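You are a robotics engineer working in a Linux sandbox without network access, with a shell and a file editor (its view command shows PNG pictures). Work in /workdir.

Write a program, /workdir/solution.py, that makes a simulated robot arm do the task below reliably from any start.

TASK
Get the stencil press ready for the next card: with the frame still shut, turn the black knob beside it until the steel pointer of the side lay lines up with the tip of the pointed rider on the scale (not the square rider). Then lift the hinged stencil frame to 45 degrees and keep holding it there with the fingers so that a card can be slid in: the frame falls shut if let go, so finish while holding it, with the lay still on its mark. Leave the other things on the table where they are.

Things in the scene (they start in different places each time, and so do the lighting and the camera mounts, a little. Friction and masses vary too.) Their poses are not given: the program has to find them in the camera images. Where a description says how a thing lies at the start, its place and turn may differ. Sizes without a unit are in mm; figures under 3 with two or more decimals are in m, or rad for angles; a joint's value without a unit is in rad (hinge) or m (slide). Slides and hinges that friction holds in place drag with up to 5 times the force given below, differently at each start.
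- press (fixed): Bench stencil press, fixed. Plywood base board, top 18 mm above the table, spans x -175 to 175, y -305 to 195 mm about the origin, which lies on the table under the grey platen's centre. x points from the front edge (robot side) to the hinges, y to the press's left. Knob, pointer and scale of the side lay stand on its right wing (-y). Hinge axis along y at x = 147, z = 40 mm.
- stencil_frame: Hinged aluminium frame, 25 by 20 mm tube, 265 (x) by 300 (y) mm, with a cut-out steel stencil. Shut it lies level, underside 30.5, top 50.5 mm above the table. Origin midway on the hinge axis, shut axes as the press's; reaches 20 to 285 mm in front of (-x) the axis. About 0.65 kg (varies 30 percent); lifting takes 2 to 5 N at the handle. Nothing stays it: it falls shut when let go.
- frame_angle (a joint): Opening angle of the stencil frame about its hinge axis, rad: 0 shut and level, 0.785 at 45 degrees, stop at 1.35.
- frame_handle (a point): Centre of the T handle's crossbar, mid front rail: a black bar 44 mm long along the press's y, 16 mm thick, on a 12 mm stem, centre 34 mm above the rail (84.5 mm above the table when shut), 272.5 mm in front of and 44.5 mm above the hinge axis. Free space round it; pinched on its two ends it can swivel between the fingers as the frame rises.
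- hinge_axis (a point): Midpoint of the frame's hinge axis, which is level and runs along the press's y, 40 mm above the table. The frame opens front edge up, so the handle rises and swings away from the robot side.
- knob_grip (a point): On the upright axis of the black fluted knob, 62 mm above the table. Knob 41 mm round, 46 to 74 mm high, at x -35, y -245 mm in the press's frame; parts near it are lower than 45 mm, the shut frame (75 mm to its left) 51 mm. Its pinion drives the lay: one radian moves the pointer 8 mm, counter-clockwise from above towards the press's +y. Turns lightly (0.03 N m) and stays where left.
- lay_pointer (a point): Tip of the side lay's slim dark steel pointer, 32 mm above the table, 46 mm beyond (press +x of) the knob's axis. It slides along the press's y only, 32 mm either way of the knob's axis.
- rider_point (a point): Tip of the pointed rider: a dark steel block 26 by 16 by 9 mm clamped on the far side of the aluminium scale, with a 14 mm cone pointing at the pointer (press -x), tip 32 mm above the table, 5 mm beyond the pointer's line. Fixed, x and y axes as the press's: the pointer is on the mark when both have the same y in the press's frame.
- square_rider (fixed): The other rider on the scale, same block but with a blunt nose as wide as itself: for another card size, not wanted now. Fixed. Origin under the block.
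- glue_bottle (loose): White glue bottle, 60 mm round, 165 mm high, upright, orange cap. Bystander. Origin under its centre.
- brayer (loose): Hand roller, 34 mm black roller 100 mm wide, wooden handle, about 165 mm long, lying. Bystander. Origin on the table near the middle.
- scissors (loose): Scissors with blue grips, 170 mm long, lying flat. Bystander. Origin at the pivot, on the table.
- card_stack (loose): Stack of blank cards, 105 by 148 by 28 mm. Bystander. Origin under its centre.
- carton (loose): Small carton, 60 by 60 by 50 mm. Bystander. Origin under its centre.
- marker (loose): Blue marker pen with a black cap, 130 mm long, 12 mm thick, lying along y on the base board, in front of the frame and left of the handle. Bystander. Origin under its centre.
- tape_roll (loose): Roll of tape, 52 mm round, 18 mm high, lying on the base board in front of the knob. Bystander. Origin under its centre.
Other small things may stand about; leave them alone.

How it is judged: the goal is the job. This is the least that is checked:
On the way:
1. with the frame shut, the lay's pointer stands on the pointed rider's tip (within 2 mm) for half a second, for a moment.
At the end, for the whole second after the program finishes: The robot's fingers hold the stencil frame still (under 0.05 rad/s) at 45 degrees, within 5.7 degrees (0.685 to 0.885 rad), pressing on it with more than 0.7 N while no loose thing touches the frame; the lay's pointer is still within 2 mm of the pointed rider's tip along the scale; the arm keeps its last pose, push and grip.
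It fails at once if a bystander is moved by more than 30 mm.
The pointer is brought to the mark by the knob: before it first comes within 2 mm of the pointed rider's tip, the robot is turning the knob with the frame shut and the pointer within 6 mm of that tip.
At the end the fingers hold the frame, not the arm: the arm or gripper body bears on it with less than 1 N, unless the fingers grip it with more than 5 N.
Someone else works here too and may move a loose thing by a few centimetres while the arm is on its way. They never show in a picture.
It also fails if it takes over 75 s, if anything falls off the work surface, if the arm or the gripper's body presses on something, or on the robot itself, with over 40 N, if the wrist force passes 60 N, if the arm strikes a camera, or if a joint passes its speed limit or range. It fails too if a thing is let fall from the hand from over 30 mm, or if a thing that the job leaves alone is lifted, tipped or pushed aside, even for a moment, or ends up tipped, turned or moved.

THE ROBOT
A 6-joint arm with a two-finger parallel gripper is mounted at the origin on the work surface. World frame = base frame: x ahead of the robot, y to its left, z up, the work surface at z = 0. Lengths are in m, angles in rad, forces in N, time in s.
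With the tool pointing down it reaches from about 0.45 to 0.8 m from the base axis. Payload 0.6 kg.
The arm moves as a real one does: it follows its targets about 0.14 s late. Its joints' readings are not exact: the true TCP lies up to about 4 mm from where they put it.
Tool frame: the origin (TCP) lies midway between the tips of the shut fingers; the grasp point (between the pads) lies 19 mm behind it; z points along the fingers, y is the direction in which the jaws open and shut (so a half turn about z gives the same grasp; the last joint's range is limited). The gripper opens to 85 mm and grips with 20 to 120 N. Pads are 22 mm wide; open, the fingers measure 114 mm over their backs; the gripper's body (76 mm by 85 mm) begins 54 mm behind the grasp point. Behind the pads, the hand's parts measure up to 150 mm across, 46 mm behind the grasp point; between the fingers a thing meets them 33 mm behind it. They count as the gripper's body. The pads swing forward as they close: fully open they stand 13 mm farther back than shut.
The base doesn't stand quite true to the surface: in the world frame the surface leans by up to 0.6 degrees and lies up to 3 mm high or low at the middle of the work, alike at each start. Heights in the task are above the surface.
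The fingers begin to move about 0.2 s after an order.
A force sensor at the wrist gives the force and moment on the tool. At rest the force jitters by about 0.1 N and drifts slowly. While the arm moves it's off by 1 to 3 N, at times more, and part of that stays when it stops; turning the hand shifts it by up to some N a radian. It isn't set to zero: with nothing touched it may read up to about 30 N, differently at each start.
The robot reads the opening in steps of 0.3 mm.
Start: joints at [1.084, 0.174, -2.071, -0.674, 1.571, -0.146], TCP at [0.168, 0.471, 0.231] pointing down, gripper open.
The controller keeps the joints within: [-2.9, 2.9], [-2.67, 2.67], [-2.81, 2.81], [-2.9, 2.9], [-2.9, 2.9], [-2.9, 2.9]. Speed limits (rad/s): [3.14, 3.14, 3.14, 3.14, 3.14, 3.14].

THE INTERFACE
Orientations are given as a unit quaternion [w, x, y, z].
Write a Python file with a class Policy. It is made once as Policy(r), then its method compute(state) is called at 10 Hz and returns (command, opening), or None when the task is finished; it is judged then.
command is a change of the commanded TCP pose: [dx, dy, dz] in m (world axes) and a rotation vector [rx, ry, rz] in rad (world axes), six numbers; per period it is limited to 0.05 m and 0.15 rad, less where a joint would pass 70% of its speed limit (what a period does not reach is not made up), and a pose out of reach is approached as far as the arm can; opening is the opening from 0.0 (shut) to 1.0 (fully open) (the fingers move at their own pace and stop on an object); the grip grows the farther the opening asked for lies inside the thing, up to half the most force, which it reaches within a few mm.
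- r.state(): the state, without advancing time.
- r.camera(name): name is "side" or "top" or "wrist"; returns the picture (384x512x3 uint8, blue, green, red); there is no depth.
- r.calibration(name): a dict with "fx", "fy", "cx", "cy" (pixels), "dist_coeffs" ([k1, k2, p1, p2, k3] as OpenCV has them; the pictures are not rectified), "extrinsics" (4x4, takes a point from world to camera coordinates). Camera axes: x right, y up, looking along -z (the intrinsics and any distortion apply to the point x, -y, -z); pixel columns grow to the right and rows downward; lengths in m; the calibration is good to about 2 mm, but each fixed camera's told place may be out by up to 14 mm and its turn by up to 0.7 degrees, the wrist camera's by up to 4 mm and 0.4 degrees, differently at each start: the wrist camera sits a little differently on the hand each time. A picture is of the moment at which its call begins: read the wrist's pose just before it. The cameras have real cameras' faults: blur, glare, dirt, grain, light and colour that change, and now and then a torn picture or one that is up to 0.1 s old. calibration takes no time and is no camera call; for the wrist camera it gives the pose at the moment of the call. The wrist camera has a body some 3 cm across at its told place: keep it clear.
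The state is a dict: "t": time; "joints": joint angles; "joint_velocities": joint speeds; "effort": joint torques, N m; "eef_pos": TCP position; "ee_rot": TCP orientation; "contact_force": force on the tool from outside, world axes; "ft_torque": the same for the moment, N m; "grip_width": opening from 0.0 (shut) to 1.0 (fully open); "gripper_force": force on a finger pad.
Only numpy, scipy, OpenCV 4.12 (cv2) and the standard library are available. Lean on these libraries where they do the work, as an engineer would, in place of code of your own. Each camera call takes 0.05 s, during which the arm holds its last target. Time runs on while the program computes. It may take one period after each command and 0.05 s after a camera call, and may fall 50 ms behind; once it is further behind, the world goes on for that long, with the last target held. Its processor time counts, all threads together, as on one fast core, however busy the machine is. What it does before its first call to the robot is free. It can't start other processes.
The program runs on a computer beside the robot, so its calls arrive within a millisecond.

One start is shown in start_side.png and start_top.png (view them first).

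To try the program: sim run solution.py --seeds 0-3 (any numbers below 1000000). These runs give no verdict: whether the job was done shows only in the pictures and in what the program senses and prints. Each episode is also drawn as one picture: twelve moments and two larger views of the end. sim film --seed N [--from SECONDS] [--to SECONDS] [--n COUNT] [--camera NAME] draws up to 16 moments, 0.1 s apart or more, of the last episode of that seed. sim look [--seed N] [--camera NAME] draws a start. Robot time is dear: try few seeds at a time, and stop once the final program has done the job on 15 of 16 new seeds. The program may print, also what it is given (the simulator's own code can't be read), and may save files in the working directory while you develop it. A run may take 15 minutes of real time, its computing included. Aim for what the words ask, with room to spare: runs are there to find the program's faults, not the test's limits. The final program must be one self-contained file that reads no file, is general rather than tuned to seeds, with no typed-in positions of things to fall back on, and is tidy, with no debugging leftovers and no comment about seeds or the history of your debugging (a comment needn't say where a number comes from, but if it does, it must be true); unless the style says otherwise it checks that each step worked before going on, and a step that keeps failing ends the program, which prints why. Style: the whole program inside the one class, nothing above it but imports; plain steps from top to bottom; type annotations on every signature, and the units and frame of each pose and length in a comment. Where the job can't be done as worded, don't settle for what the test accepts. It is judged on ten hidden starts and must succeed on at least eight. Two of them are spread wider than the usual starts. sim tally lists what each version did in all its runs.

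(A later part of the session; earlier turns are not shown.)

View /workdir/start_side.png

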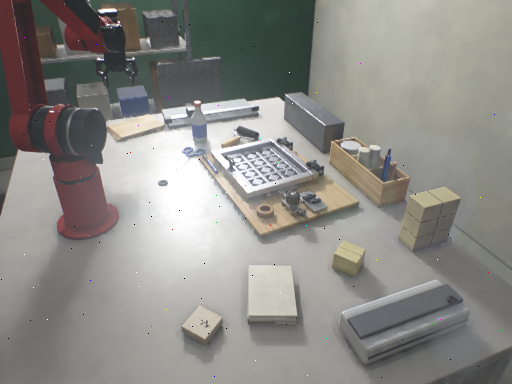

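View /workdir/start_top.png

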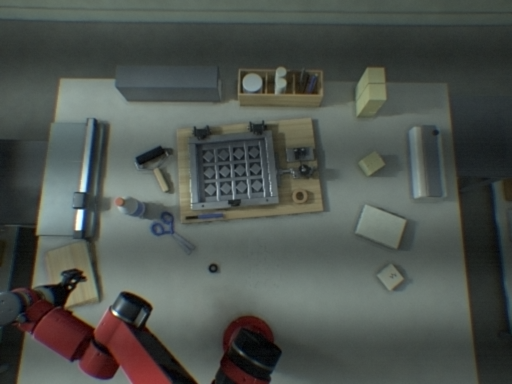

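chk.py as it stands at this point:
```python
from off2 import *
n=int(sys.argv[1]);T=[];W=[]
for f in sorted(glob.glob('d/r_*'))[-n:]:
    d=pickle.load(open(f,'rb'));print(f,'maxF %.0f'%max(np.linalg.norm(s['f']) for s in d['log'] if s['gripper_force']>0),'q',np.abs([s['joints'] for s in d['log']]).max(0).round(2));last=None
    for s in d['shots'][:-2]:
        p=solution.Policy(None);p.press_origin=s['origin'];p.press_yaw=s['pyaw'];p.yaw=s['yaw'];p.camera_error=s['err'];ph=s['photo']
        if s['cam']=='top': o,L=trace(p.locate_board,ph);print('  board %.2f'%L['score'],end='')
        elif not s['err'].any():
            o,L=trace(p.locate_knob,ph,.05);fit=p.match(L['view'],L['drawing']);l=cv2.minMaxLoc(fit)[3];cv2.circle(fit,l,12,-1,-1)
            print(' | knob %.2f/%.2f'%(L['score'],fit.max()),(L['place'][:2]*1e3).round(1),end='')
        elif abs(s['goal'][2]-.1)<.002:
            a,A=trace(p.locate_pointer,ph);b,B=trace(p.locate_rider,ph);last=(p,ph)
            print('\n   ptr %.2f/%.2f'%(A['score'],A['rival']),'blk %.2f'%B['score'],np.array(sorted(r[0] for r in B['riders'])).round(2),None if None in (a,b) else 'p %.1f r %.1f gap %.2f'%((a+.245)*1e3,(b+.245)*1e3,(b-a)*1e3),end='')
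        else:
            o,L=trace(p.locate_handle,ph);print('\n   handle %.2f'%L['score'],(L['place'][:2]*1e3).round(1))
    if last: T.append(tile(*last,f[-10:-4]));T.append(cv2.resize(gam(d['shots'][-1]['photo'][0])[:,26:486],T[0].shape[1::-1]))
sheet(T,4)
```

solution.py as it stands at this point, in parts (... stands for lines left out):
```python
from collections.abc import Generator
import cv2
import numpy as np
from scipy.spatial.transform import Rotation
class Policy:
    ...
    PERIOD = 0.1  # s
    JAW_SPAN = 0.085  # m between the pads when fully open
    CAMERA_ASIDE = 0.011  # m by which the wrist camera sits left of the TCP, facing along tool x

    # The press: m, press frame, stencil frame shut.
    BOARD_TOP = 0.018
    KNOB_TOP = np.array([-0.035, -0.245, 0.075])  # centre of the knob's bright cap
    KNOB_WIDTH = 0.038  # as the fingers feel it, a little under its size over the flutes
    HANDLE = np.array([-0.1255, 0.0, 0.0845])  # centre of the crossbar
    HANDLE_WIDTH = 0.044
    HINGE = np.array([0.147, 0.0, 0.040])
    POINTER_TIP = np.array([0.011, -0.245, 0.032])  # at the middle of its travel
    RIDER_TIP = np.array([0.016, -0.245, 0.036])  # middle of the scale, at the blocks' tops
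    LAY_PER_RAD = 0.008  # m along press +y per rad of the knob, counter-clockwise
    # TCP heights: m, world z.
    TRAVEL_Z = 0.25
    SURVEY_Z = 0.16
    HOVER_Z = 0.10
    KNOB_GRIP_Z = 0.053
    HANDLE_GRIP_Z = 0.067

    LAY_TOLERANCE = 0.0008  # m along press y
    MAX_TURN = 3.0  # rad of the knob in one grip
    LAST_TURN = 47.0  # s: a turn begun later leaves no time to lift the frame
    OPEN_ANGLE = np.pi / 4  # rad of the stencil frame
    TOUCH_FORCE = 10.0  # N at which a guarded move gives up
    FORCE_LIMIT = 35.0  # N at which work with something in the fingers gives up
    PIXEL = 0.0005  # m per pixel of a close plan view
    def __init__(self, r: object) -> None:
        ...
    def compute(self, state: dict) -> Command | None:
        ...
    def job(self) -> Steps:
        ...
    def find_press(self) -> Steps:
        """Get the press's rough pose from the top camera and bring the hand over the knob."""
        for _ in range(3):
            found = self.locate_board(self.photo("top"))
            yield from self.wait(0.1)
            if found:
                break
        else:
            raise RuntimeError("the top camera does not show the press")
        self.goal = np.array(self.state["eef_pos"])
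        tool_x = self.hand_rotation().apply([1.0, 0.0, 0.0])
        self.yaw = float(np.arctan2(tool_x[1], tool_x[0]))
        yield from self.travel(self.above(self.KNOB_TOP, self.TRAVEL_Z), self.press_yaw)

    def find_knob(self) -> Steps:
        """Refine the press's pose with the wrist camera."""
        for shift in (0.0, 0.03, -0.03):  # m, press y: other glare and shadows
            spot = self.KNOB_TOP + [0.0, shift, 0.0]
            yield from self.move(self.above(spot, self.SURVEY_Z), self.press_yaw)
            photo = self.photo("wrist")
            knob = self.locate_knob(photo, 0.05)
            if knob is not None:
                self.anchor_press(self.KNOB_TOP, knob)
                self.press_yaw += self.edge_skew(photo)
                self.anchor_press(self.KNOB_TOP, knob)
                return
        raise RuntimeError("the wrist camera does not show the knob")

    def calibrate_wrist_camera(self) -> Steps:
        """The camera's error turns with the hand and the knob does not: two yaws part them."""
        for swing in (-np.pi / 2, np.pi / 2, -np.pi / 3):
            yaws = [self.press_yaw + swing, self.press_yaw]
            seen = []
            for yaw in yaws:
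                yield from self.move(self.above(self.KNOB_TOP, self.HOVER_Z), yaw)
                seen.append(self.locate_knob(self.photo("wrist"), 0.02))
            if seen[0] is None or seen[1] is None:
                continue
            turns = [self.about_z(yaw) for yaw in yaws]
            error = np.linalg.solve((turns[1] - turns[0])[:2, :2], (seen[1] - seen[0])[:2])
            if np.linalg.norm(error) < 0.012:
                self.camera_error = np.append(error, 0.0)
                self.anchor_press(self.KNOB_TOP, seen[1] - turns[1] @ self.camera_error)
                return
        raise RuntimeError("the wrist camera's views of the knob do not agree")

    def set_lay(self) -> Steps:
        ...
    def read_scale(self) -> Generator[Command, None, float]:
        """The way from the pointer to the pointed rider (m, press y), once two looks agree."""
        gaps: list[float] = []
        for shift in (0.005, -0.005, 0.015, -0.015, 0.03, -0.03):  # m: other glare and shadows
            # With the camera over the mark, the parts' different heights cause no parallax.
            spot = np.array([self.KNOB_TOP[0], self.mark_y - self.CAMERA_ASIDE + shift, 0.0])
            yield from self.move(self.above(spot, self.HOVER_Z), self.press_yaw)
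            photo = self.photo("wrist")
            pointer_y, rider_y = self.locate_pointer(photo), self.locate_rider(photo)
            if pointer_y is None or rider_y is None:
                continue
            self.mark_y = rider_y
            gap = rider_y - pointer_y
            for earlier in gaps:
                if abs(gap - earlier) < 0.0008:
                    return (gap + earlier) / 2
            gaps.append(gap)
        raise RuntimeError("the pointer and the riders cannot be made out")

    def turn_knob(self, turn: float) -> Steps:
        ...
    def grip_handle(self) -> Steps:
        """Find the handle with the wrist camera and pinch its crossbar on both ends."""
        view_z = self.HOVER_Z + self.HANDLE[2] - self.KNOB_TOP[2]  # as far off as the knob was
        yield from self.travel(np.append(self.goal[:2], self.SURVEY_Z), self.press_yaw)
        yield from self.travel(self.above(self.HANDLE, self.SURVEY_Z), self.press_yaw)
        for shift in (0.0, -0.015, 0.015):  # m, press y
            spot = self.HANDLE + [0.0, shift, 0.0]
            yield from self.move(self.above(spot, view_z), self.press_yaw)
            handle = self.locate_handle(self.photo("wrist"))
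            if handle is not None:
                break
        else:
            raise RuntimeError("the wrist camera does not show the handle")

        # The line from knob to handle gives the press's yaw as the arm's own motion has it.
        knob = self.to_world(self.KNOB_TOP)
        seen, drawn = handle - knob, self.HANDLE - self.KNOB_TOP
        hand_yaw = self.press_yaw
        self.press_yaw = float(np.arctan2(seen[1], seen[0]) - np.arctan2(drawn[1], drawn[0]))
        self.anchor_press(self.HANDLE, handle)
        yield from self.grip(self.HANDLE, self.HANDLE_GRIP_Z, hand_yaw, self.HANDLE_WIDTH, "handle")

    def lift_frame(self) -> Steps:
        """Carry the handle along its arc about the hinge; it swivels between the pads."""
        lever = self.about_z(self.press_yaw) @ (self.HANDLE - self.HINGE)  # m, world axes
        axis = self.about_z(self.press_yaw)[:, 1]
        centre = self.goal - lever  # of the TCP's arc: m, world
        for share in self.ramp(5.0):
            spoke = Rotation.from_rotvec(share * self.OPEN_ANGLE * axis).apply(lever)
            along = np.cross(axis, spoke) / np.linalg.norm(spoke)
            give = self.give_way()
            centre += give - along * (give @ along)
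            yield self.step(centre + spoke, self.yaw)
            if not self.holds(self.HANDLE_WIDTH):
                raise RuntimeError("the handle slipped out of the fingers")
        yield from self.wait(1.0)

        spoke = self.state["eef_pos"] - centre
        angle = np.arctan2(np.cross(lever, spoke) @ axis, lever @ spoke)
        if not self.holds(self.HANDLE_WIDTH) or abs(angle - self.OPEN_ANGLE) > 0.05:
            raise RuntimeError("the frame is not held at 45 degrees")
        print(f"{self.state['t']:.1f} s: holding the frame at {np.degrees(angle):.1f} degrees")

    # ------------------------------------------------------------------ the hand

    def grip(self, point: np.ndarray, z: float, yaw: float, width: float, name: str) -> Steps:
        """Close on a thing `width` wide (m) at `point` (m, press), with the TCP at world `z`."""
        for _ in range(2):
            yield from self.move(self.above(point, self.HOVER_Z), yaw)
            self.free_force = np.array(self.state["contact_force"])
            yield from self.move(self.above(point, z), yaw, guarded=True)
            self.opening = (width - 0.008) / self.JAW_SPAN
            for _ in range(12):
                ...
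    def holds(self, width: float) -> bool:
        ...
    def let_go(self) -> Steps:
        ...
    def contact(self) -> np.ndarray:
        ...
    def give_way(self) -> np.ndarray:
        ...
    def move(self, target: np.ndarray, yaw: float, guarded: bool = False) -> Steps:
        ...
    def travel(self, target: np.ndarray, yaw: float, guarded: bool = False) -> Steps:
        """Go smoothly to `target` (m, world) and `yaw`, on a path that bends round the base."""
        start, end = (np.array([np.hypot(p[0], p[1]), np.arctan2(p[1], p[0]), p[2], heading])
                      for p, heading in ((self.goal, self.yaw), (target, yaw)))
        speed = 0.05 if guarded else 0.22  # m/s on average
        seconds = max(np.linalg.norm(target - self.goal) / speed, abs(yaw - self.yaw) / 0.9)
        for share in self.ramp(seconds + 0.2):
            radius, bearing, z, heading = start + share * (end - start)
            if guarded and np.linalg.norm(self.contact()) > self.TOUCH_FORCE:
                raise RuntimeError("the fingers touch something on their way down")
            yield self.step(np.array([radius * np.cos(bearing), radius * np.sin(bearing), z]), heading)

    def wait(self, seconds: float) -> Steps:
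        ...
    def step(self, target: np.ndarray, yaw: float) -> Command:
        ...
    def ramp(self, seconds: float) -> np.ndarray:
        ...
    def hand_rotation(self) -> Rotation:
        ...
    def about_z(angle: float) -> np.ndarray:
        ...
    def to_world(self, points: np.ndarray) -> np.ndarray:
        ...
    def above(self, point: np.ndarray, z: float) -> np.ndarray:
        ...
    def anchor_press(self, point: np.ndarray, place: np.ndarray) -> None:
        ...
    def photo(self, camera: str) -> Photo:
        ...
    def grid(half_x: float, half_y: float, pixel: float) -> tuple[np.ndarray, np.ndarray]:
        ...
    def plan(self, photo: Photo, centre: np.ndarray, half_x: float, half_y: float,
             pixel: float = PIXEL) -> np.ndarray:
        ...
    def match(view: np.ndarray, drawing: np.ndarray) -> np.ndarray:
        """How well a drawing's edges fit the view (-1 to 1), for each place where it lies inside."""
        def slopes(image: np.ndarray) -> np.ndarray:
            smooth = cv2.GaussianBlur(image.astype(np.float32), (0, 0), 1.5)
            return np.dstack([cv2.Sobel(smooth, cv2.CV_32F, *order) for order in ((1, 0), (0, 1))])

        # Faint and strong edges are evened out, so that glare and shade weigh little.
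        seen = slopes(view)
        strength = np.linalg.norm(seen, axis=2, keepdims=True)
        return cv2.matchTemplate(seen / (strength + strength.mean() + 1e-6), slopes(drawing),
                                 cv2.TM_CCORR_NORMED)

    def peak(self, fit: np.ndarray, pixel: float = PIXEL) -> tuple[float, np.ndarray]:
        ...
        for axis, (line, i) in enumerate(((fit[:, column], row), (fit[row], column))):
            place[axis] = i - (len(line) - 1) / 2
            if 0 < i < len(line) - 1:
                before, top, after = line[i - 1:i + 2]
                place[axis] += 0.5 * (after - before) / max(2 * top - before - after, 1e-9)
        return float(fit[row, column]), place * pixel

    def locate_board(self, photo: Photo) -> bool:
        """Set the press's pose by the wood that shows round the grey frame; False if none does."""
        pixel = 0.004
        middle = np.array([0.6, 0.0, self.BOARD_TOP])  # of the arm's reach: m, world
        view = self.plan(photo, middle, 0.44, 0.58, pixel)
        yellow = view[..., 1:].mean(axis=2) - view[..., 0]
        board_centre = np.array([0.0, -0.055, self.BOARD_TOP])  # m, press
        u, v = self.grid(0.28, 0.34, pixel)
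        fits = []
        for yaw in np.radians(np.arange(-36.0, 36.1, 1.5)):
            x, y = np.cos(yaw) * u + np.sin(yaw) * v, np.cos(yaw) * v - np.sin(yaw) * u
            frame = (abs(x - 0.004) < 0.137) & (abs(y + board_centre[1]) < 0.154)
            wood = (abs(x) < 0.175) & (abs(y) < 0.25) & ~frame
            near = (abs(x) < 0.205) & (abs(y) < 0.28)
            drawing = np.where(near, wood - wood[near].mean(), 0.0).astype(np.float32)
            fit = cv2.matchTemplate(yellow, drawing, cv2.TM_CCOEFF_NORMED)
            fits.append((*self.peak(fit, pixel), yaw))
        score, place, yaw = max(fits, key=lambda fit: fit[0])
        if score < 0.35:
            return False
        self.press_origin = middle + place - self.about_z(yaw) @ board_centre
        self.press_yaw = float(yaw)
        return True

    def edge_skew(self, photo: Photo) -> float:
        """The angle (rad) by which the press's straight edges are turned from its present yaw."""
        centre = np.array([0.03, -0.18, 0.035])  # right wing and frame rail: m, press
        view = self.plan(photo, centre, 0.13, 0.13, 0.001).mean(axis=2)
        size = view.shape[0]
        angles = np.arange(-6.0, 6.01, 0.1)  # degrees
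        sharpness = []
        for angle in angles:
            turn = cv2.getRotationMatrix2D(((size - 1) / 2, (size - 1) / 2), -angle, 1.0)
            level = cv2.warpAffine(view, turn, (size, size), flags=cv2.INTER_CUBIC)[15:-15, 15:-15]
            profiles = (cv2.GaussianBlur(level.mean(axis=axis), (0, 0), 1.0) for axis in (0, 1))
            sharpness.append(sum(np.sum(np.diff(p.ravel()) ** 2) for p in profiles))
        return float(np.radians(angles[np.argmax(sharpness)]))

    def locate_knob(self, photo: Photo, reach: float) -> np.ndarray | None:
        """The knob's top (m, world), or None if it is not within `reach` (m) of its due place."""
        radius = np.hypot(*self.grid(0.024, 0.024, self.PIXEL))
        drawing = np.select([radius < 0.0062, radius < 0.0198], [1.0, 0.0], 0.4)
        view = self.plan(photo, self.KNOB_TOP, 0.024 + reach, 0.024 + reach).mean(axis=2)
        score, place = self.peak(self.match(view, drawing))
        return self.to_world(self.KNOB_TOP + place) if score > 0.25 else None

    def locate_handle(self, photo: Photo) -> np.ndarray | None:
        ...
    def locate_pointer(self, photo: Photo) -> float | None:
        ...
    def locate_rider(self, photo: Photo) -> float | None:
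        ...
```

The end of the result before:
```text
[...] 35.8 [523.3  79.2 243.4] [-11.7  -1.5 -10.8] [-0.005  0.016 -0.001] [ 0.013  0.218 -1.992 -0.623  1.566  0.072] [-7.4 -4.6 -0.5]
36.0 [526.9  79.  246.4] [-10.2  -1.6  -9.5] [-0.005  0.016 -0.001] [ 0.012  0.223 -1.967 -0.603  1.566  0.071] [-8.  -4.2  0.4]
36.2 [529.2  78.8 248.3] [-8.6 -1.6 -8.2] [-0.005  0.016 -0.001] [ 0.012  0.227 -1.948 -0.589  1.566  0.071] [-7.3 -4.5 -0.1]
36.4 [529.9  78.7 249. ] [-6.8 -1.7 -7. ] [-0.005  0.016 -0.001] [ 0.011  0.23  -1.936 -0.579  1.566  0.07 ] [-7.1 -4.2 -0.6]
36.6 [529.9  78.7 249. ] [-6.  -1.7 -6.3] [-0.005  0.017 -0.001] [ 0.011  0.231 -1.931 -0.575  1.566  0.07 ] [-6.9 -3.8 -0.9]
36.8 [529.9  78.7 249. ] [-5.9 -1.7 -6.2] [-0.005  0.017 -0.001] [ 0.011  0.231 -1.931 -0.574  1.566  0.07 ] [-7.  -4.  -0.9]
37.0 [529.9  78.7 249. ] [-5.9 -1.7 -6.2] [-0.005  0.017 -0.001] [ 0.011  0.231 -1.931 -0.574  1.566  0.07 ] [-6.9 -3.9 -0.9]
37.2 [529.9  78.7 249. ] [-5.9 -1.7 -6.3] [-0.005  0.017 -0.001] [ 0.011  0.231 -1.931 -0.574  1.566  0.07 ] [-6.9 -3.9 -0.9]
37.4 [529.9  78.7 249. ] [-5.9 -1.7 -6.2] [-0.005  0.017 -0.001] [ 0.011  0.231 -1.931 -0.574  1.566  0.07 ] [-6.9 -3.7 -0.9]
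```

```bash
cd /workdir; python3 - <<'E'
s=open('solution.py').read()
def rep(a,b):
    global s
    assert a in s,a
    s=s.replace(a,b)
def between(a,b,new):
    global s
    i=s.index(a);j=s.index(b);s=s[:i]+new+s[j:]
between('    def lift_frame','    # ------------------------------------------------------------------ the hand','''    def lift_frame(self) -> Steps:
        """Carry the handle along its arc about the hinge; it swivels between the pads."""
        lever = self.about_z(self.press_yaw) @ (self.HANDLE - self.HINGE)  # m, world axes
        axis = self.about_z(self.press_yaw)[:, 1]
        centre = self.goal - lever  # of the TCP's arc: m, world
        sent = reached = 0.0  # rad of the frame
        for _ in range(4):  # the wrist flexes under the load, so the first swing falls short
            missing = self.OPEN_ANGLE - reached
            for share in self.ramp(0.8 + abs(missing) / 0.18):
                spoke = Rotation.from_rotvec((sent + share * missing) * axis).apply(lever)
                along = np.cross(axis, spoke) / np.linalg.norm(spoke)
                give = self.give_way()
                centre += give - along * (give @ along)
                yield self.step(centre + spoke, self.yaw)
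                if not self.holds(self.HANDLE_WIDTH):
                    raise RuntimeError("the handle slipped out of the fingers")
            sent += missing
            yield from self.wait(1.0)
            spoke = self.state["eef_pos"] - centre
            reached = float(np.arctan2(np.cross(lever, spoke) @ axis, lever @ spoke))
            if self.holds(self.HANDLE_WIDTH) and abs(reached - self.OPEN_ANGLE) < 0.02:
                print(f"{self.state['t']:.1f} s: frame held at {np.degrees(reached):.1f} degrees")
                return
        raise RuntimeError("the frame does not come to 45 degrees")

''')
rep('''        for shift in (0.0, 0.03, -0.03):  # m, press y: other glare and shadows
            spot = self.KNOB_TOP + [0.0, shift, 0.0]
''','''        for shift in self.VIEW_SHIFTS:
            spot = self.KNOB_TOP + shift
''')
rep('''        for swing in (-np.pi / 2, np.pi / 2, -np.pi / 3):
            yaws = [self.press_yaw + swing, self.press_yaw]
''','''        hover = self.above(self.KNOB_TOP, self.HOVER_Z)
        for shift in self.VIEW_SHIFTS:
            yaws = [self.press_yaw - np.pi / 2, self.press_yaw]
''')
rep("self.move(self.above(self.KNOB_TOP, self.HOVER_Z), yaw)","self.move(hover + self.about_z(yaw) @ shift, yaw)")
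rep('''        for shift in (0.005, -0.005, 0.015, -0.015, 0.03, -0.03):  # m: other glare and shadows
            # With the camera over the mark, the parts' different heights cause no parallax.
            spot = np.array([self.KNOB_TOP[0], self.mark_y - self.CAMERA_ASIDE + shift, 0.0])
''','''        for shift in np.vstack([self.VIEW_SHIFTS, self.VIEW_SHIFTS[1:] * [-1.0, 1.0, 1.0]]):
            # With the camera over the mark, the parts' different heights cause no parallax.
            spot = shift + [self.KNOB_TOP[0], self.mark_y - self.CAMERA_ASIDE, 0.0]
''')
rep('''        for shift in (0.0, -0.015, 0.015):  # m, press y
            spot = self.HANDLE + [0.0, shift, 0.0]
            yield from self.move(self.above(spot, view_z), self.press_yaw)
''','''        for shift in self.VIEW_SHIFTS:
            yield from self.move(self.above(self.HANDLE + shift, view_z), self.press_yaw)
''')
rep('''    LAY_TOLERANCE =''','''    # Where to look from, one after the other, so as to get round glare, shade and dirt on the
    # lens: m from the usual place, world axes turned by the hand's yaw.
    VIEW_SHIFTS = np.array([[0.0, 0.0, 0.0], [-0.03, 0.0, 0.0],
                            [-0.015, 0.025, 0.0], [-0.015, -0.025, 0.0]])

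    LAY_TOLERANCE =''')
rep("self.KNOB_TOP + place) if score > 0.25","self.KNOB_TOP + place) if score > 0.3")
rep('''        fits = []
        for yaw in''','''        best = 0.35  # the least fit that counts
        found = False
        for yaw in''')
between('''            fits.append((*self.peak''','    def edge_skew','''            score, place = self.peak(fit, pixel)
            if score > best:
                best, found = score, (middle + place - self.about_z(yaw) @ board_centre, float(yaw))
        return found

''')
rep("        found = False\n","        found = None\n")
rep('''    def locate_board(self, photo: Photo) -> bool:
        """Set the press's pose by the wood that shows round the grey frame; False if none does."""''','''    def locate_board(self, photo: Photo) -> tuple[np.ndarray, float] | None:
        """The press's origin (m) and yaw (rad) in the world, by the wood round its grey frame."""''')
rep("        view = self.plan(photo, middle,","        view = self.plan(photo, middle,")
rep("# of the arm's reach: m, world","# of the arm's reach: m, world (no press pose yet)")
rep('''            if found:
                break
        else:
            raise RuntimeError("the top camera does not show the press")
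''','''            if found is not None:
                break
        else:
            raise RuntimeError("the top camera does not show the press")
        self.press_origin, self.press_yaw = found
''')
rep("best, found = score, (middle + place - self.about_z(yaw) @ board_centre, float(yaw))","best = score\n                found = middle + place - self.about_z(yaw) @ board_centre, float(yaw)")
rep('''        yield from self.grip(self.HANDLE, self.HANDLE_GRIP_Z, hand_yaw, self.HANDLE_WIDTH, "handle")''','''        yield from self.grip(self.HANDLE, self.HANDLE_GRIP_Z, hand_yaw, self.HANDLE_WIDTH, "handle")''')
rep('''            yield self.step(np.array([radius * np.cos(bearing), radius * np.sin(bearing), z]), heading)''','''            place = np.array([radius * np.cos(bearing), radius * np.sin(bearing), z])
            yield self.step(place, heading)''')
rep("    KNOB_WIDTH = 0.038  # as the fingers feel it, a little under its size over the flutes","    KNOB_WIDTH = 0.038  # as the gripper reads it, a little under the knob's 41 mm")
rep('"""How well a drawing\'s edges fit the view (-1 to 1), for each place where it lies inside."""','"""How well a drawing\'s edges fit the view (-1 to 1), at each place inside it."""')
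open('solution.py','w').write(s)
E
awk 'length>100' solution.py; sed -i "s/print('  board %.2f'%L\['score'\]/print('  board %.2f'%L['best']/" chk.py; cat solution.py
```

```bash
cd /workdir; cat solution.py dev_tail.py > dev.py; sim run dev.py --seeds 100-103 | grep -v drawn; python3 chk.py 4
```

View /workdir/m.png

```text
        middle = np.array([0.6, 0.0, self.BOARD_TOP])  # of the arm's reach: m, world (no press pose yet)
        """The pointer's y (m, press): its shank is darker and bluer than the wood, shaded or not."""
from collections.abc import Generator

import cv2
import numpy as np
from scipy.spatial.transform import Rotation


class Policy:
    """Set the stencil press's side lay with its knob, then hold its frame open at 45 degrees.

    Lengths are in m, angles in rad, forces in N. "World" is the robot's base frame. "Press" is
    the press's frame: x towards the hinges, y to its left, z up from the table. The hand always
    points down; its yaw is the world heading of the tool's x axis, on which side the camera sits.
    """

    Command = tuple[np.ndarray, float]  # pose change (m and rad, world axes), opening (0 to 1)
    Steps = Generator[Command, None, None]
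    Photo = tuple[np.ndarray, dict]  # picture (blue, green, red) and its calibration

    PERIOD = 0.1  # s
    JAW_SPAN = 0.085  # m between the pads when fully open
    CAMERA_ASIDE = 0.011  # m by which the wrist camera sits left of the TCP, facing along tool x

    # The press: m, press frame, stencil frame shut.
    BOARD_TOP = 0.018
    KNOB_TOP = np.array([-0.035, -0.245, 0.075])  # centre of the knob's bright cap
    KNOB_WIDTH = 0.038  # as the gripper reads it, a little under the knob's 41 mm
    HANDLE = np.array([-0.1255, 0.0, 0.0845])  # centre of the crossbar
    HANDLE_WIDTH = 0.044
    HINGE = np.array([0.147, 0.0, 0.040])
    POINTER_TIP = np.array([0.011, -0.245, 0.032])  # at the middle of its travel
    RIDER_TIP = np.array([0.016, -0.245, 0.036])  # middle of the scale, at the blocks' tops
    LAY_PER_RAD = 0.008  # m along press +y per rad of the knob, counter-clockwise

    # TCP heights: m, world z.
    TRAVEL_Z = 0.25
    SURVEY_Z = 0.16
    HOVER_Z = 0.10
    KNOB_GRIP_Z = 0.053
    HANDLE_GRIP_Z = 0.067

    # Where to look from, one after the other, so as to get round glare, shade and dirt on the
    # lens: m from the usual place, world axes turned by the hand's yaw.
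    VIEW_SHIFTS = np.array([[0.0, 0.0, 0.0], [-0.03, 0.0, 0.0],
                            [-0.015, 0.025, 0.0], [-0.015, -0.025, 0.0]])

    LAY_TOLERANCE = 0.0008  # m along press y
    MAX_TURN = 3.0  # rad of the knob in one grip
    LAST_TURN = 47.0  # s: a turn begun later leaves no time to lift the frame
    OPEN_ANGLE = np.pi / 4  # rad of the stencil frame
    TOUCH_FORCE = 10.0  # N at which a guarded move gives up
    FORCE_LIMIT = 35.0  # N at which work with something in the fingers gives up
    PIXEL = 0.0005  # m per pixel of a close plan view

    def __init__(self, r: object) -> None:
        self.robot = r
        self.state: dict = {}
        self.goal = np.zeros(3)  # where the TCP is sent: m, world
        self.yaw = 0.0  # where the hand's yaw is sent: rad, world
        self.opening = 1.0
        self.free_force = np.zeros(3)  # the sensor's reading with nothing touched: N, world
        self.press_origin = np.zeros(3)  # m, world
        self.press_yaw = 0.0  # rad, world
        self.camera_error = np.zeros(3)  # seen minus true place: m, world axes turned by the yaw
        self.mark_y = float(self.RIDER_TIP[1])  # where to look for the pointed rider: m, press y
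        self.steps = self.job()

    def compute(self, state: dict) -> Command | None:
        self.state = state
        try:
            return next(self.steps, None)
        except RuntimeError as reason:
            print(f"Stopped at {state['t']:.1f} s: {reason}")
            return None

    # ------------------------------------------------------------------ the job

    def job(self) -> Steps:
        yield from self.find_press()
        yield from self.find_knob()
        yield from self.calibrate_wrist_camera()
        yield from self.set_lay()
        yield from self.grip_handle()
        yield from self.lift_frame()

    def find_press(self) -> Steps:
        """Get the press's rough pose from the top camera and bring the hand over the knob."""
        for _ in range(3):
            found = self.locate_board(self.photo("top"))
            yield from self.wait(0.1)
            if found is not None:
                break
        else:
            raise RuntimeError("the top camera does not show the press")
        self.press_origin, self.press_yaw = found
        self.goal = np.array(self.state["eef_pos"])
        tool_x = self.hand_rotation().apply([1.0, 0.0, 0.0])
        self.yaw = float(np.arctan2(tool_x[1], tool_x[0]))
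        yield from self.travel(self.above(self.KNOB_TOP, self.TRAVEL_Z), self.press_yaw)

    def find_knob(self) -> Steps:
        """Refine the press's pose with the wrist camera."""
        for shift in self.VIEW_SHIFTS:
            spot = self.KNOB_TOP + shift
            yield from self.move(self.above(spot, self.SURVEY_Z), self.press_yaw)
            photo = self.photo("wrist")
            knob = self.locate_knob(photo, 0.05)
            if knob is not None:
                self.anchor_press(self.KNOB_TOP, knob)
                self.press_yaw += self.edge_skew(photo)
                self.anchor_press(self.KNOB_TOP, knob)
                return
        raise RuntimeError("the wrist camera does not show the knob")

    def calibrate_wrist_camera(self) -> Steps:
        """The camera's error turns with the hand and the knob does not: two yaws part them."""
        hover = self.above(self.KNOB_TOP, self.HOVER_Z)
        for shift in self.VIEW_SHIFTS:
            yaws = [self.press_yaw - np.pi / 2, self.press_yaw]
            seen = []
            for yaw in yaws:
                yield from self.move(hover + self.about_z(yaw) @ shift, yaw)
                seen.append(self.locate_knob(self.photo("wrist"), 0.02))
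            if seen[0] is None or seen[1] is None:
                continue
            turns = [self.about_z(yaw) for yaw in yaws]
            error = np.linalg.solve((turns[1] - turns[0])[:2, :2], (seen[1] - seen[0])[:2])
            if np.linalg.norm(error) < 0.012:
                self.camera_error = np.append(error, 0.0)
                self.anchor_press(self.KNOB_TOP, seen[1] - turns[1] @ self.camera_error)
                return
        raise RuntimeError("the wrist camera's views of the knob do not agree")

    def set_lay(self) -> Steps:
        """Look at the scale, turn the knob by what is missing, and repeat until on the mark."""
        while True:
            gap = yield from self.read_scale()
            print(f"{self.state['t']:.1f} s: pointer to pointed rider {gap * 1000:+.1f} mm")
            if abs(gap) < self.LAY_TOLERANCE:
                return
            if self.state["t"] > self.LAST_TURN:
                raise RuntimeError("the pointer does not come to the mark")
            turn = float(np.clip(gap / self.LAY_PER_RAD, -self.MAX_TURN, self.MAX_TURN))
            yield from self.turn_knob(turn)

    def read_scale(self) -> Generator[Command, None, float]:
        """The way from the pointer to the pointed rider (m, press y), once two looks agree."""
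        gaps: list[float] = []
        for shift in np.vstack([self.VIEW_SHIFTS, self.VIEW_SHIFTS[1:] * [-1.0, 1.0, 1.0]]):
            # With the camera over the mark, the parts' different heights cause no parallax.
            spot = shift + [self.KNOB_TOP[0], self.mark_y - self.CAMERA_ASIDE, 0.0]
            yield from self.move(self.above(spot, self.HOVER_Z), self.press_yaw)
            photo = self.photo("wrist")
            pointer_y, rider_y = self.locate_pointer(photo), self.locate_rider(photo)
            if pointer_y is None or rider_y is None:
                continue
            self.mark_y = rider_y
            gap = rider_y - pointer_y
            for earlier in gaps:
                if abs(gap - earlier) < 0.0008:
                    return (gap + earlier) / 2
            gaps.append(gap)
        raise RuntimeError("the pointer and the riders cannot be made out")

    def turn_knob(self, turn: float) -> Steps:
        """Grip the knob, turn it counter-clockwise by `turn` (rad), let go and rise."""
        yield from self.grip(self.KNOB_TOP, self.KNOB_GRIP_Z, self.press_yaw - turn / 2,
                             self.KNOB_WIDTH, "knob")
        start_yaw = self.yaw
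        for share in self.ramp(0.5 + abs(turn) / 0.9):
            yield self.step(self.goal + self.give_way(), start_yaw + share * turn)
        yield from self.wait(0.4)
        yield from self.let_go()

    def grip_handle(self) -> Steps:
        """Find the handle with the wrist camera and pinch its crossbar on both ends."""
        view_z = self.HOVER_Z + self.HANDLE[2] - self.KNOB_TOP[2]  # as far off as the knob was
        yield from self.travel(np.append(self.goal[:2], self.SURVEY_Z), self.press_yaw)
        yield from self.travel(self.above(self.HANDLE, self.SURVEY_Z), self.press_yaw)
        for shift in self.VIEW_SHIFTS:
            yield from self.move(self.above(self.HANDLE + shift, view_z), self.press_yaw)
            handle = self.locate_handle(self.photo("wrist"))
            if handle is not None:
                break
        else:
            raise RuntimeError("the wrist camera does not show the handle")

        # The line from knob to handle gives the press's yaw as the arm's own motion has it.
        knob = self.to_world(self.KNOB_TOP)
        seen, drawn = handle - knob, self.HANDLE - self.KNOB_TOP
        hand_yaw = self.press_yaw
        self.press_yaw = float(np.arctan2(seen[1], seen[0]) - np.arctan2(drawn[1], drawn[0]))
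        self.anchor_press(self.HANDLE, handle)
        yield from self.grip(self.HANDLE, self.HANDLE_GRIP_Z, hand_yaw, self.HANDLE_WIDTH, "handle")

    def lift_frame(self) -> Steps:
        """Carry the handle along its arc about the hinge; it swivels between the pads."""
        lever = self.about_z(self.press_yaw) @ (self.HANDLE - self.HINGE)  # m, world axes
        axis = self.about_z(self.press_yaw)[:, 1]
        centre = self.goal - lever  # of the TCP's arc: m, world
        sent = reached = 0.0  # rad of the frame
        for _ in range(4):  # the wrist flexes under the load, so the first swing falls short
            missing = self.OPEN_ANGLE - reached
            for share in self.ramp(0.8 + abs(missing) / 0.18):
                spoke = Rotation.from_rotvec((sent + share * missing) * axis).apply(lever)
                along = np.cross(axis, spoke) / np.linalg.norm(spoke)
                give = self.give_way()
                centre += give - along * (give @ along)
                yield self.step(centre + spoke, self.yaw)
                if not self.holds(self.HANDLE_WIDTH):
                    raise RuntimeError("the handle slipped out of the fingers")
            sent += missing
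            yield from self.wait(1.0)
            spoke = self.state["eef_pos"] - centre
            reached = float(np.arctan2(np.cross(lever, spoke) @ axis, lever @ spoke))
            if self.holds(self.HANDLE_WIDTH) and abs(reached - self.OPEN_ANGLE) < 0.02:
                print(f"{self.state['t']:.1f} s: frame held at {np.degrees(reached):.1f} degrees")
                return
        raise RuntimeError("the frame does not come to 45 degrees")

    # ------------------------------------------------------------------ the hand

    def grip(self, point: np.ndarray, z: float, yaw: float, width: float, name: str) -> Steps:
        """Close on a thing `width` wide (m) at `point` (m, press), with the TCP at world `z`."""
        for _ in range(2):
            yield from self.move(self.above(point, self.HOVER_Z), yaw)
            self.free_force = np.array(self.state["contact_force"])
            yield from self.move(self.above(point, z), yaw, guarded=True)
            self.opening = (width - 0.008) / self.JAW_SPAN
            for _ in range(12):
                yield self.step(self.goal + self.give_way(), yaw)
            if self.holds(width):
                return
            yield from self.let_go()
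        raise RuntimeError(f"the fingers do not get hold of the {name}")

    def holds(self, width: float) -> bool:
        """Whether the fingers press on something `width` wide (m)."""
        gap = self.state["grip_width"] * self.JAW_SPAN
        return abs(gap - width) < 0.005 and self.state["gripper_force"] > 5.0

    def let_go(self) -> Steps:
        self.opening = 1.0
        for _ in range(20):
            yield from self.wait(self.PERIOD)
            if self.state["grip_width"] > 0.8:
                yield from self.travel(np.append(self.goal[:2], self.HOVER_Z), self.yaw)
                return
        raise RuntimeError("the fingers do not open")

    def contact(self) -> np.ndarray:
        """The force on the hand (N, world); too much of it ends the job."""
        force = self.state["contact_force"] - self.free_force
        if np.linalg.norm(force) > self.FORCE_LIMIT:
            raise RuntimeError(f"the hand meets a force of {np.linalg.norm(force):.0f} N")
        return force

    def give_way(self) -> np.ndarray:
        """A small shift (m, world) that yields to the force beyond the sensor's own error."""
        force = self.contact()
        return 0.00003 * (force - np.clip(force, -3.0, 3.0))

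    # ------------------------------------------------------------------ the arm

    def move(self, target: np.ndarray, yaw: float, guarded: bool = False) -> Steps:
        """Travel to `target` (m, world) and `yaw`, come to rest and trim off what is left over."""
        yield from self.travel(target, yaw, guarded)
        for tolerance in (0.0008, 0.0012, 0.003):  # m: joint friction may leave a little
            yield from self.wait(0.4)
            shift = self.goal - self.state["eef_pos"]
            wanted = Rotation.from_euler("xz", [np.pi, self.yaw])
            twist = (wanted * self.hand_rotation().inv()).as_rotvec()
            if guarded and np.linalg.norm(self.contact()) > self.TOUCH_FORCE:
                break
            if np.linalg.norm(shift) < tolerance and np.linalg.norm(twist) * 0.2 < tolerance:
                return
            yield np.concatenate([shift, twist]), self.opening
        raise RuntimeError(f"the hand does not reach {np.round(target, 3)}")

    def travel(self, target: np.ndarray, yaw: float, guarded: bool = False) -> Steps:
        """Go smoothly to `target` (m, world) and `yaw`, on a path that bends round the base."""
        start, end = (np.array([np.hypot(p[0], p[1]), np.arctan2(p[1], p[0]), p[2], heading])
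                      for p, heading in ((self.goal, self.yaw), (target, yaw)))
        speed = 0.05 if guarded else 0.22  # m/s on average
        seconds = max(np.linalg.norm(target - self.goal) / speed, abs(yaw - self.yaw) / 0.9)
        for share in self.ramp(seconds + 0.2):
            radius, bearing, z, heading = start + share * (end - start)
            if guarded and np.linalg.norm(self.contact()) > self.TOUCH_FORCE:
                raise RuntimeError("the fingers touch something on their way down")
            place = np.array([radius * np.cos(bearing), radius * np.sin(bearing), z])
            yield self.step(place, heading)

    def wait(self, seconds: float) -> Steps:
        for _ in range(round(seconds / self.PERIOD)):
            yield np.zeros(6), self.opening

    def step(self, target: np.ndarray, yaw: float) -> Command:
        """The command that shifts the goal to `target` (m, world) and `yaw` in one period."""
        change = np.concatenate([target - self.goal, [0.0, 0.0, yaw - self.yaw]])
        self.goal, self.yaw = target, yaw
        return change, self.opening

    def ramp(self, seconds: float) -> np.ndarray:
        """Shares rising smoothly to 1, one for each period."""
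        u = np.linspace(0.0, 1.0, int(np.ceil(seconds / self.PERIOD)) + 1)[1:]
        return u * u * (3 - 2 * u)

    def hand_rotation(self) -> Rotation:
        return Rotation.from_quat(self.state["ee_rot"], scalar_first=True)

    # ------------------------------------------------------------------ frames

    @staticmethod
    def about_z(angle: float) -> np.ndarray:
        return Rotation.from_euler("z", angle).as_matrix()

    def to_world(self, points: np.ndarray) -> np.ndarray:
        """Press frame to world frame (m)."""
        return points @ self.about_z(self.press_yaw).T + self.press_origin

    def above(self, point: np.ndarray, z: float) -> np.ndarray:
        """The place (m, world) at height `z` on the plumb line through `point` (m, press)."""
        return np.append(self.to_world(point)[:2], z)

    def anchor_press(self, point: np.ndarray, place: np.ndarray) -> None:
        """Shift the press so that its `point` (m, press) lies at `place` (m, world)."""
        self.press_origin = place - self.about_z(self.press_yaw) @ point

    # ------------------------------------------------------------------ the cameras

    def photo(self, camera: str) -> Photo:
        """The median of three pictures, against grain and torn ones. The arm must be at rest."""
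        calibration = self.robot.calibration(camera)
        a, b, c = (self.robot.camera(camera) for _ in range(3))
        return np.maximum(np.minimum(a, b), np.minimum(np.maximum(a, b), c)), calibration

    @staticmethod
    def grid(half_x: float, half_y: float, pixel: float) -> tuple[np.ndarray, np.ndarray]:
        """x (down the rows) and y (along the columns) of a plan's pixels: m from its middle."""
        rows, columns = round(half_x / pixel), round(half_y / pixel)
        x, y = np.mgrid[-rows:rows + 1, -columns:columns + 1] * pixel
        return x, y

    def plan(self, photo: Photo, centre: np.ndarray, half_x: float, half_y: float,
             pixel: float = PIXEL) -> np.ndarray:
        """The photo's log brightness, rectified onto the level plane round `centre` (m, press)."""
        picture, lens = photo
        x, y = self.grid(half_x, half_y, pixel)
        points = self.to_world(centre + np.dstack([x, y, np.zeros_like(x)]))
        points += self.about_z(self.yaw) @ self.camera_error
        extrinsics = np.asarray(lens["extrinsics"])
        rays = (points @ extrinsics[:3, :3].T + extrinsics[:3, 3]) * [1.0, -1.0, -1.0]
        matrix = np.array([[lens["fx"], 0, lens["cx"]], [0, lens["fy"], lens["cy"]], [0, 0, 1]])
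        pixels, _ = cv2.projectPoints(rays.reshape(-1, 3), np.zeros(3), np.zeros(3), matrix,
                                      np.asarray(lens["dist_coeffs"], float))
        view = cv2.remap(picture, pixels.reshape(*x.shape, 2).astype(np.float32), None,
                         cv2.INTER_CUBIC, borderMode=cv2.BORDER_REPLICATE).astype(np.float32)
        return np.log(view + np.float32(0.1 * view.mean() + 1.0))

    @staticmethod
    def match(view: np.ndarray, drawing: np.ndarray) -> np.ndarray:
        """How well a drawing's edges fit the view (-1 to 1), at each place inside it."""
        def slopes(image: np.ndarray) -> np.ndarray:
            smooth = cv2.GaussianBlur(image.astype(np.float32), (0, 0), 1.5)
            return np.dstack([cv2.Sobel(smooth, cv2.CV_32F, *order) for order in ((1, 0), (0, 1))])

        # Faint and strong edges are evened out, so that glare and shade weigh little.
        seen = slopes(view)
        strength = np.linalg.norm(seen, axis=2, keepdims=True)
        return cv2.matchTemplate(seen / (strength + strength.mean() + 1e-6), slopes(drawing),
                                 cv2.TM_CCORR_NORMED)

    def peak(self, fit: np.ndarray, pixel: float = PIXEL) -> tuple[float, np.ndarray]:
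        """The best fit and its place (m from the view's middle, press axes), between pixels."""
        row, column = np.unravel_index(np.argmax(fit), fit.shape)
        place = np.zeros(3)
        for axis, (line, i) in enumerate(((fit[:, column], row), (fit[row], column))):
            place[axis] = i - (len(line) - 1) / 2
            if 0 < i < len(line) - 1:
                before, top, after = line[i - 1:i + 2]
                place[axis] += 0.5 * (after - before) / max(2 * top - before - after, 1e-9)
        return float(fit[row, column]), place * pixel

    def locate_board(self, photo: Photo) -> tuple[np.ndarray, float] | None:
        """The press's origin (m) and yaw (rad) in the world, by the wood round its grey frame."""
        pixel = 0.004
        middle = np.array([0.6, 0.0, self.BOARD_TOP])  # of the arm's reach: m, world (no press pose yet)
        view = self.plan(photo, middle, 0.44, 0.58, pixel)
        yellow = view[..., 1:].mean(axis=2) - view[..., 0]
        board_centre = np.array([0.0, -0.055, self.BOARD_TOP])  # m, press
        u, v = self.grid(0.28, 0.34, pixel)
        best = 0.35  # the least fit that counts
        found = None
        for yaw in np.radians(np.arange(-36.0, 36.1, 1.5)):
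            x, y = np.cos(yaw) * u + np.sin(yaw) * v, np.cos(yaw) * v - np.sin(yaw) * u
            frame = (abs(x - 0.004) < 0.137) & (abs(y + board_centre[1]) < 0.154)
            wood = (abs(x) < 0.175) & (abs(y) < 0.25) & ~frame
            near = (abs(x) < 0.205) & (abs(y) < 0.28)
            drawing = np.where(near, wood - wood[near].mean(), 0.0).astype(np.float32)
            fit = cv2.matchTemplate(yellow, drawing, cv2.TM_CCOEFF_NORMED)
            score, place = self.peak(fit, pixel)
            if score > best:
                best = score
                found = middle + place - self.about_z(yaw) @ board_centre, float(yaw)
        return found

    def edge_skew(self, photo: Photo) -> float:
        """The angle (rad) by which the press's straight edges are turned from its present yaw."""
        centre = np.array([0.03, -0.18, 0.035])  # right wing and frame rail: m, press
        view = self.plan(photo, centre, 0.13, 0.13, 0.001).mean(axis=2)
        size = view.shape[0]
        angles = np.arange(-6.0, 6.01, 0.1)  # degrees
        sharpness = []
        for angle in angles:
            turn = cv2.getRotationMatrix2D(((size - 1) / 2, (size - 1) / 2), -angle, 1.0)
            level = cv2.warpAffine(view, turn, (size, size), flags=cv2.INTER_CUBIC)[15:-15, 15:-15]
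            profiles = (cv2.GaussianBlur(level.mean(axis=axis), (0, 0), 1.0) for axis in (0, 1))
            sharpness.append(sum(np.sum(np.diff(p.ravel()) ** 2) for p in profiles))
        return float(np.radians(angles[np.argmax(sharpness)]))

    def locate_knob(self, photo: Photo, reach: float) -> np.ndarray | None:
        """The knob's top (m, world), or None if it is not within `reach` (m) of its due place."""
        radius = np.hypot(*self.grid(0.024, 0.024, self.PIXEL))
        drawing = np.select([radius < 0.0062, radius < 0.0198], [1.0, 0.0], 0.4)
        view = self.plan(photo, self.KNOB_TOP, 0.024 + reach, 0.024 + reach).mean(axis=2)
        score, place = self.peak(self.match(view, drawing))
        return self.to_world(self.KNOB_TOP + place) if score > 0.3 else None

    def locate_handle(self, photo: Photo) -> np.ndarray | None:
        """The crossbar's centre (m, world), or None if it does not show."""
        x, y = self.grid(0.012, 0.027, self.PIXEL)
        bar = (abs(x) < 0.008) & (abs(y) < self.HANDLE_WIDTH / 2)
        foot = (x > 0) & (abs(y) < 0.0125)
        view = self.plan(photo, self.HANDLE, 0.026, 0.041)[..., 2]
        score, place = self.peak(self.match(view, ~(bar | foot)))
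        return self.to_world(self.HANDLE + place) if score > 0.35 else None

    def locate_pointer(self, photo: Photo) -> float | None:
        """The pointer's y (m, press): its shank is darker and bluer than the wood, shaded or not."""
        shank = self.POINTER_TIP - [0.011, 0.0, 0.0]
        blue, _, red = self.plan(photo, shank, 0.007, 0.040).mean(axis=0).T
        profile = red + (red - blue)
        y = self.grid(0.0, 0.004, self.PIXEL)[1][0]
        slope = np.gradient(profile)
        edge = np.exp(-((y - 0.0019) / 0.0008) ** 2)
        rise, fall = np.correlate(slope, edge), -np.correlate(slope, edge[::-1])
        line = np.sqrt(rise.clip(0) * fall.clip(0))
        score, place = self.peak(line[None])
        rival = line[abs(np.arange(len(line)) - np.argmax(line)) * self.PIXEL > 0.003].max()
        return float(shank[1] + place[1]) if score > max(1.5 * rival, 0.1) else None

    def locate_rider(self, photo: Photo) -> float | None:
        """The pointed rider's y (m, press): of the two blocks, the one behind a cone."""
        x, y = self.grid(0.015, 0.011, self.PIXEL)  # from the block's centre
        block = (x < 0.013) & (abs(y) < 0.008) & (np.hypot(x - 0.005, y) > 0.005)  # bright screw
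        centre = self.RIDER_TIP + [0.027, 0.0, 0.0]
        fit = self.match(self.plan(photo, centre, 0.023, 0.051).mean(axis=2), ~block)
        offsets = (np.arange(fit.shape[1]) - (fit.shape[1] - 1) / 2) * self.PIXEL
        riders = []
        for _ in range(2):
            score, place = self.peak(fit)
            if score < 0.25:
                return None
            fit[:, abs(offsets - place[1]) < 0.015] = -1.0
            # A blunt nose is even across its width; a cone has its flanks and its highlight.
            nose = self.plan(photo, centre + place - [0.019, 0.0, 0.0], 0.004, 0.005).mean(axis=2)
            contrast = cv2.blur(nose, (1, 5)).std(axis=1).mean()
            riders.append((contrast, centre[1] + place[1]))
        square, pointed = sorted(riders)
        return float(pointed[1]) if pointed[0] > 2.0 * square[0] else None
```

```text
seed 100: ran (39.64 s, 0.19 s of it while the program computed)
  peaks (forces smoothed over 0.04 s; joint_speed as a share of its limit): {'wrist_N': 11.98, 'joint_speed': 0.39}
  printed:
    13.3 s: pointer to pointed rider +16.4 mm
    25.0 s: pointer to pointed rider +0.1 mm
    38.0 s: frame held at 44.5 degrees
    cam err [-0.7  1.9  0. ] press [ 0.596 -0.007  0.   ] -0.155
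seed 101: ran (39.3 s, 0.25 s of it while the program computed)
  peaks (forces smoothed over 0.04 s; joint_speed as a share of its limit): {'wrist_N': 11.8, 'joint_speed': 0.38}
  printed:
    13.4 s: pointer to pointed rider +15.1 mm
    24.7 s: pointer to pointed rider -0.1 mm
    37.7 s: frame held at 44.4 degrees
    cam err [-0.4  1.1  0. ] press [ 0.568  0.009 -0.   ] 0.042
seed 102: ran (40.88 s, 0.23 s of it while the program computed)
  peaks (forces smoothed over 0.04 s; joint_speed as a share of its limit): {'wrist_N': 13.37, 'joint_speed': 0.37}
  printed:
    13.0 s: pointer to pointed rider +14.8 mm
    24.3 s: pointer to pointed rider +0.3 mm
    39.3 s: frame held at 44.9 degrees
    cam err [5.  1.9 0. ] press [ 0.547  0.081 -0.   ] -0.061
seed 103: ran (39.78 s, 0.23 s of it while the program computed)
  peaks (forces smoothed over 0.04 s; joint_speed as a share of its limit): {'wrist_N': 12.9, 'joint_speed': 0.37}
  printed:
    13.2 s: pointer to pointed rider -15.5 mm
    24.6 s: pointer to pointed rider -0.2 mm
    38.2 s: frame held at 44.4 degrees
    cam err [ 0.  -0.4  0. ] press [0.575 0.042 0.   ] 0.139
4 run
d/r_1799222078.903.pkl maxF 13 q [1.08 0.79 2.45 1.48 1.57 1.5 ]
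  board 0.70 | knob 0.47/0.22 [3.6 4.9] | knob 0.45/0.18 [ 2.2 -1.1] | knob 0.44/0.25 [ 0.7 -0.3]
   ptr 1.13/0.08 blk 0.74 [0.03 0.68] p 1.9 r 17.1 gap 15.17
   ptr 1.09/0.06 blk 0.72 [0.04 0.64] p 1.7 r 16.7 gap 15.00
   ptr 0.96/0.08 blk 0.74 [0.02 0.56] p 17.0 r 16.9 gap -0.08
   ptr 1.09/0.06 blk 0.73 [0.04 0.62] p 16.9 r 16.7 gap -0.16
   handle 0.62 [-4.6 -1.9]
d/r_1799222078.946.pkl maxF 14 q [1.08 0.71 2.49 1.52 1.57 1.3 ]
  board 0.73 | knob 0.42/0.20 [-6.7 -7.4] | knob 0.45/0.23 [-1.5 -7.3] | knob 0.41/0.28 [ 1.6 -0.4]
   ptr 1.07/0.13 blk 0.73 [0.02 0.53] p -1.6 r 13.2 gap 14.82
   ptr 0.94/0.12 blk 0.64 [0.02 0.49] p -1.7 r 13.2 gap 14.86
   ptr 0.97/0.22 blk 0.76 [0.03 0.54] p 13.3 r 13.5 gap 0.21
   ptr 0.99/0.21 blk 0.62 [0.02 0.5 ] p 13.0 r 13.3 gap 0.30
   handle 0.70 [-6.1 -2.1]
d/r_1799222078.976.pkl maxF 12 q [1.08 0.77 2.35 1.4  1.57 1.41]
  board 0.68 | knob 0.47/0.20 [ 2.5 22.4] | knob 0.46/0.24 [ 3.  -0.8] | knob 0.45/0.19 [0.4 0.3]
   ptr 0.99/0.05 blk 0.74 [0.02 0.49] p -2.0 r 14.3 gap 16.39
   ptr 1.04/0.07 blk 0.72 [0.02 0.51] p -2.5 r 13.9 gap 16.37
   ptr 0.97/0.08 blk 0.74 [0.02 0.5 ] p 14.2 r 14.2 gap 0.07
   ptr 0.98/0.09 blk 0.73 [0.02 0.47] p 13.8 r 14.0 gap 0.20
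   handle 0.67 [-6.  -2.4]
d/r_1799222079.015.pkl maxF 13 q [1.08 0.81 2.42 1.46 1.57 1.55]
  board 0.61 | knob 0.43/0.18 [ -1.2 -21.8] | knob 0.41/0.20 [ 0.9 -0.5] | knob 0.41/0.21 [ 1.2 -0.9]
   ptr 0.88/0.08 blk 0.65 [0.01 0.33] p 2.2 r -13.3 gap -15.48
   ptr 1.01/0.05 blk 0.62 [0.01 0.25] p 1.7 r -13.9 gap -15.60
   ptr 0.85/0.08 blk 0.63 [0.01 0.33] p -13.2 r -13.3 gap -0.11
   ptr 0.93/0.05 blk 0.62 [0.01 0.24] p -13.6 r -13.9 gap -0.24
   handle 0.60 [-5.4 -2.1]
```

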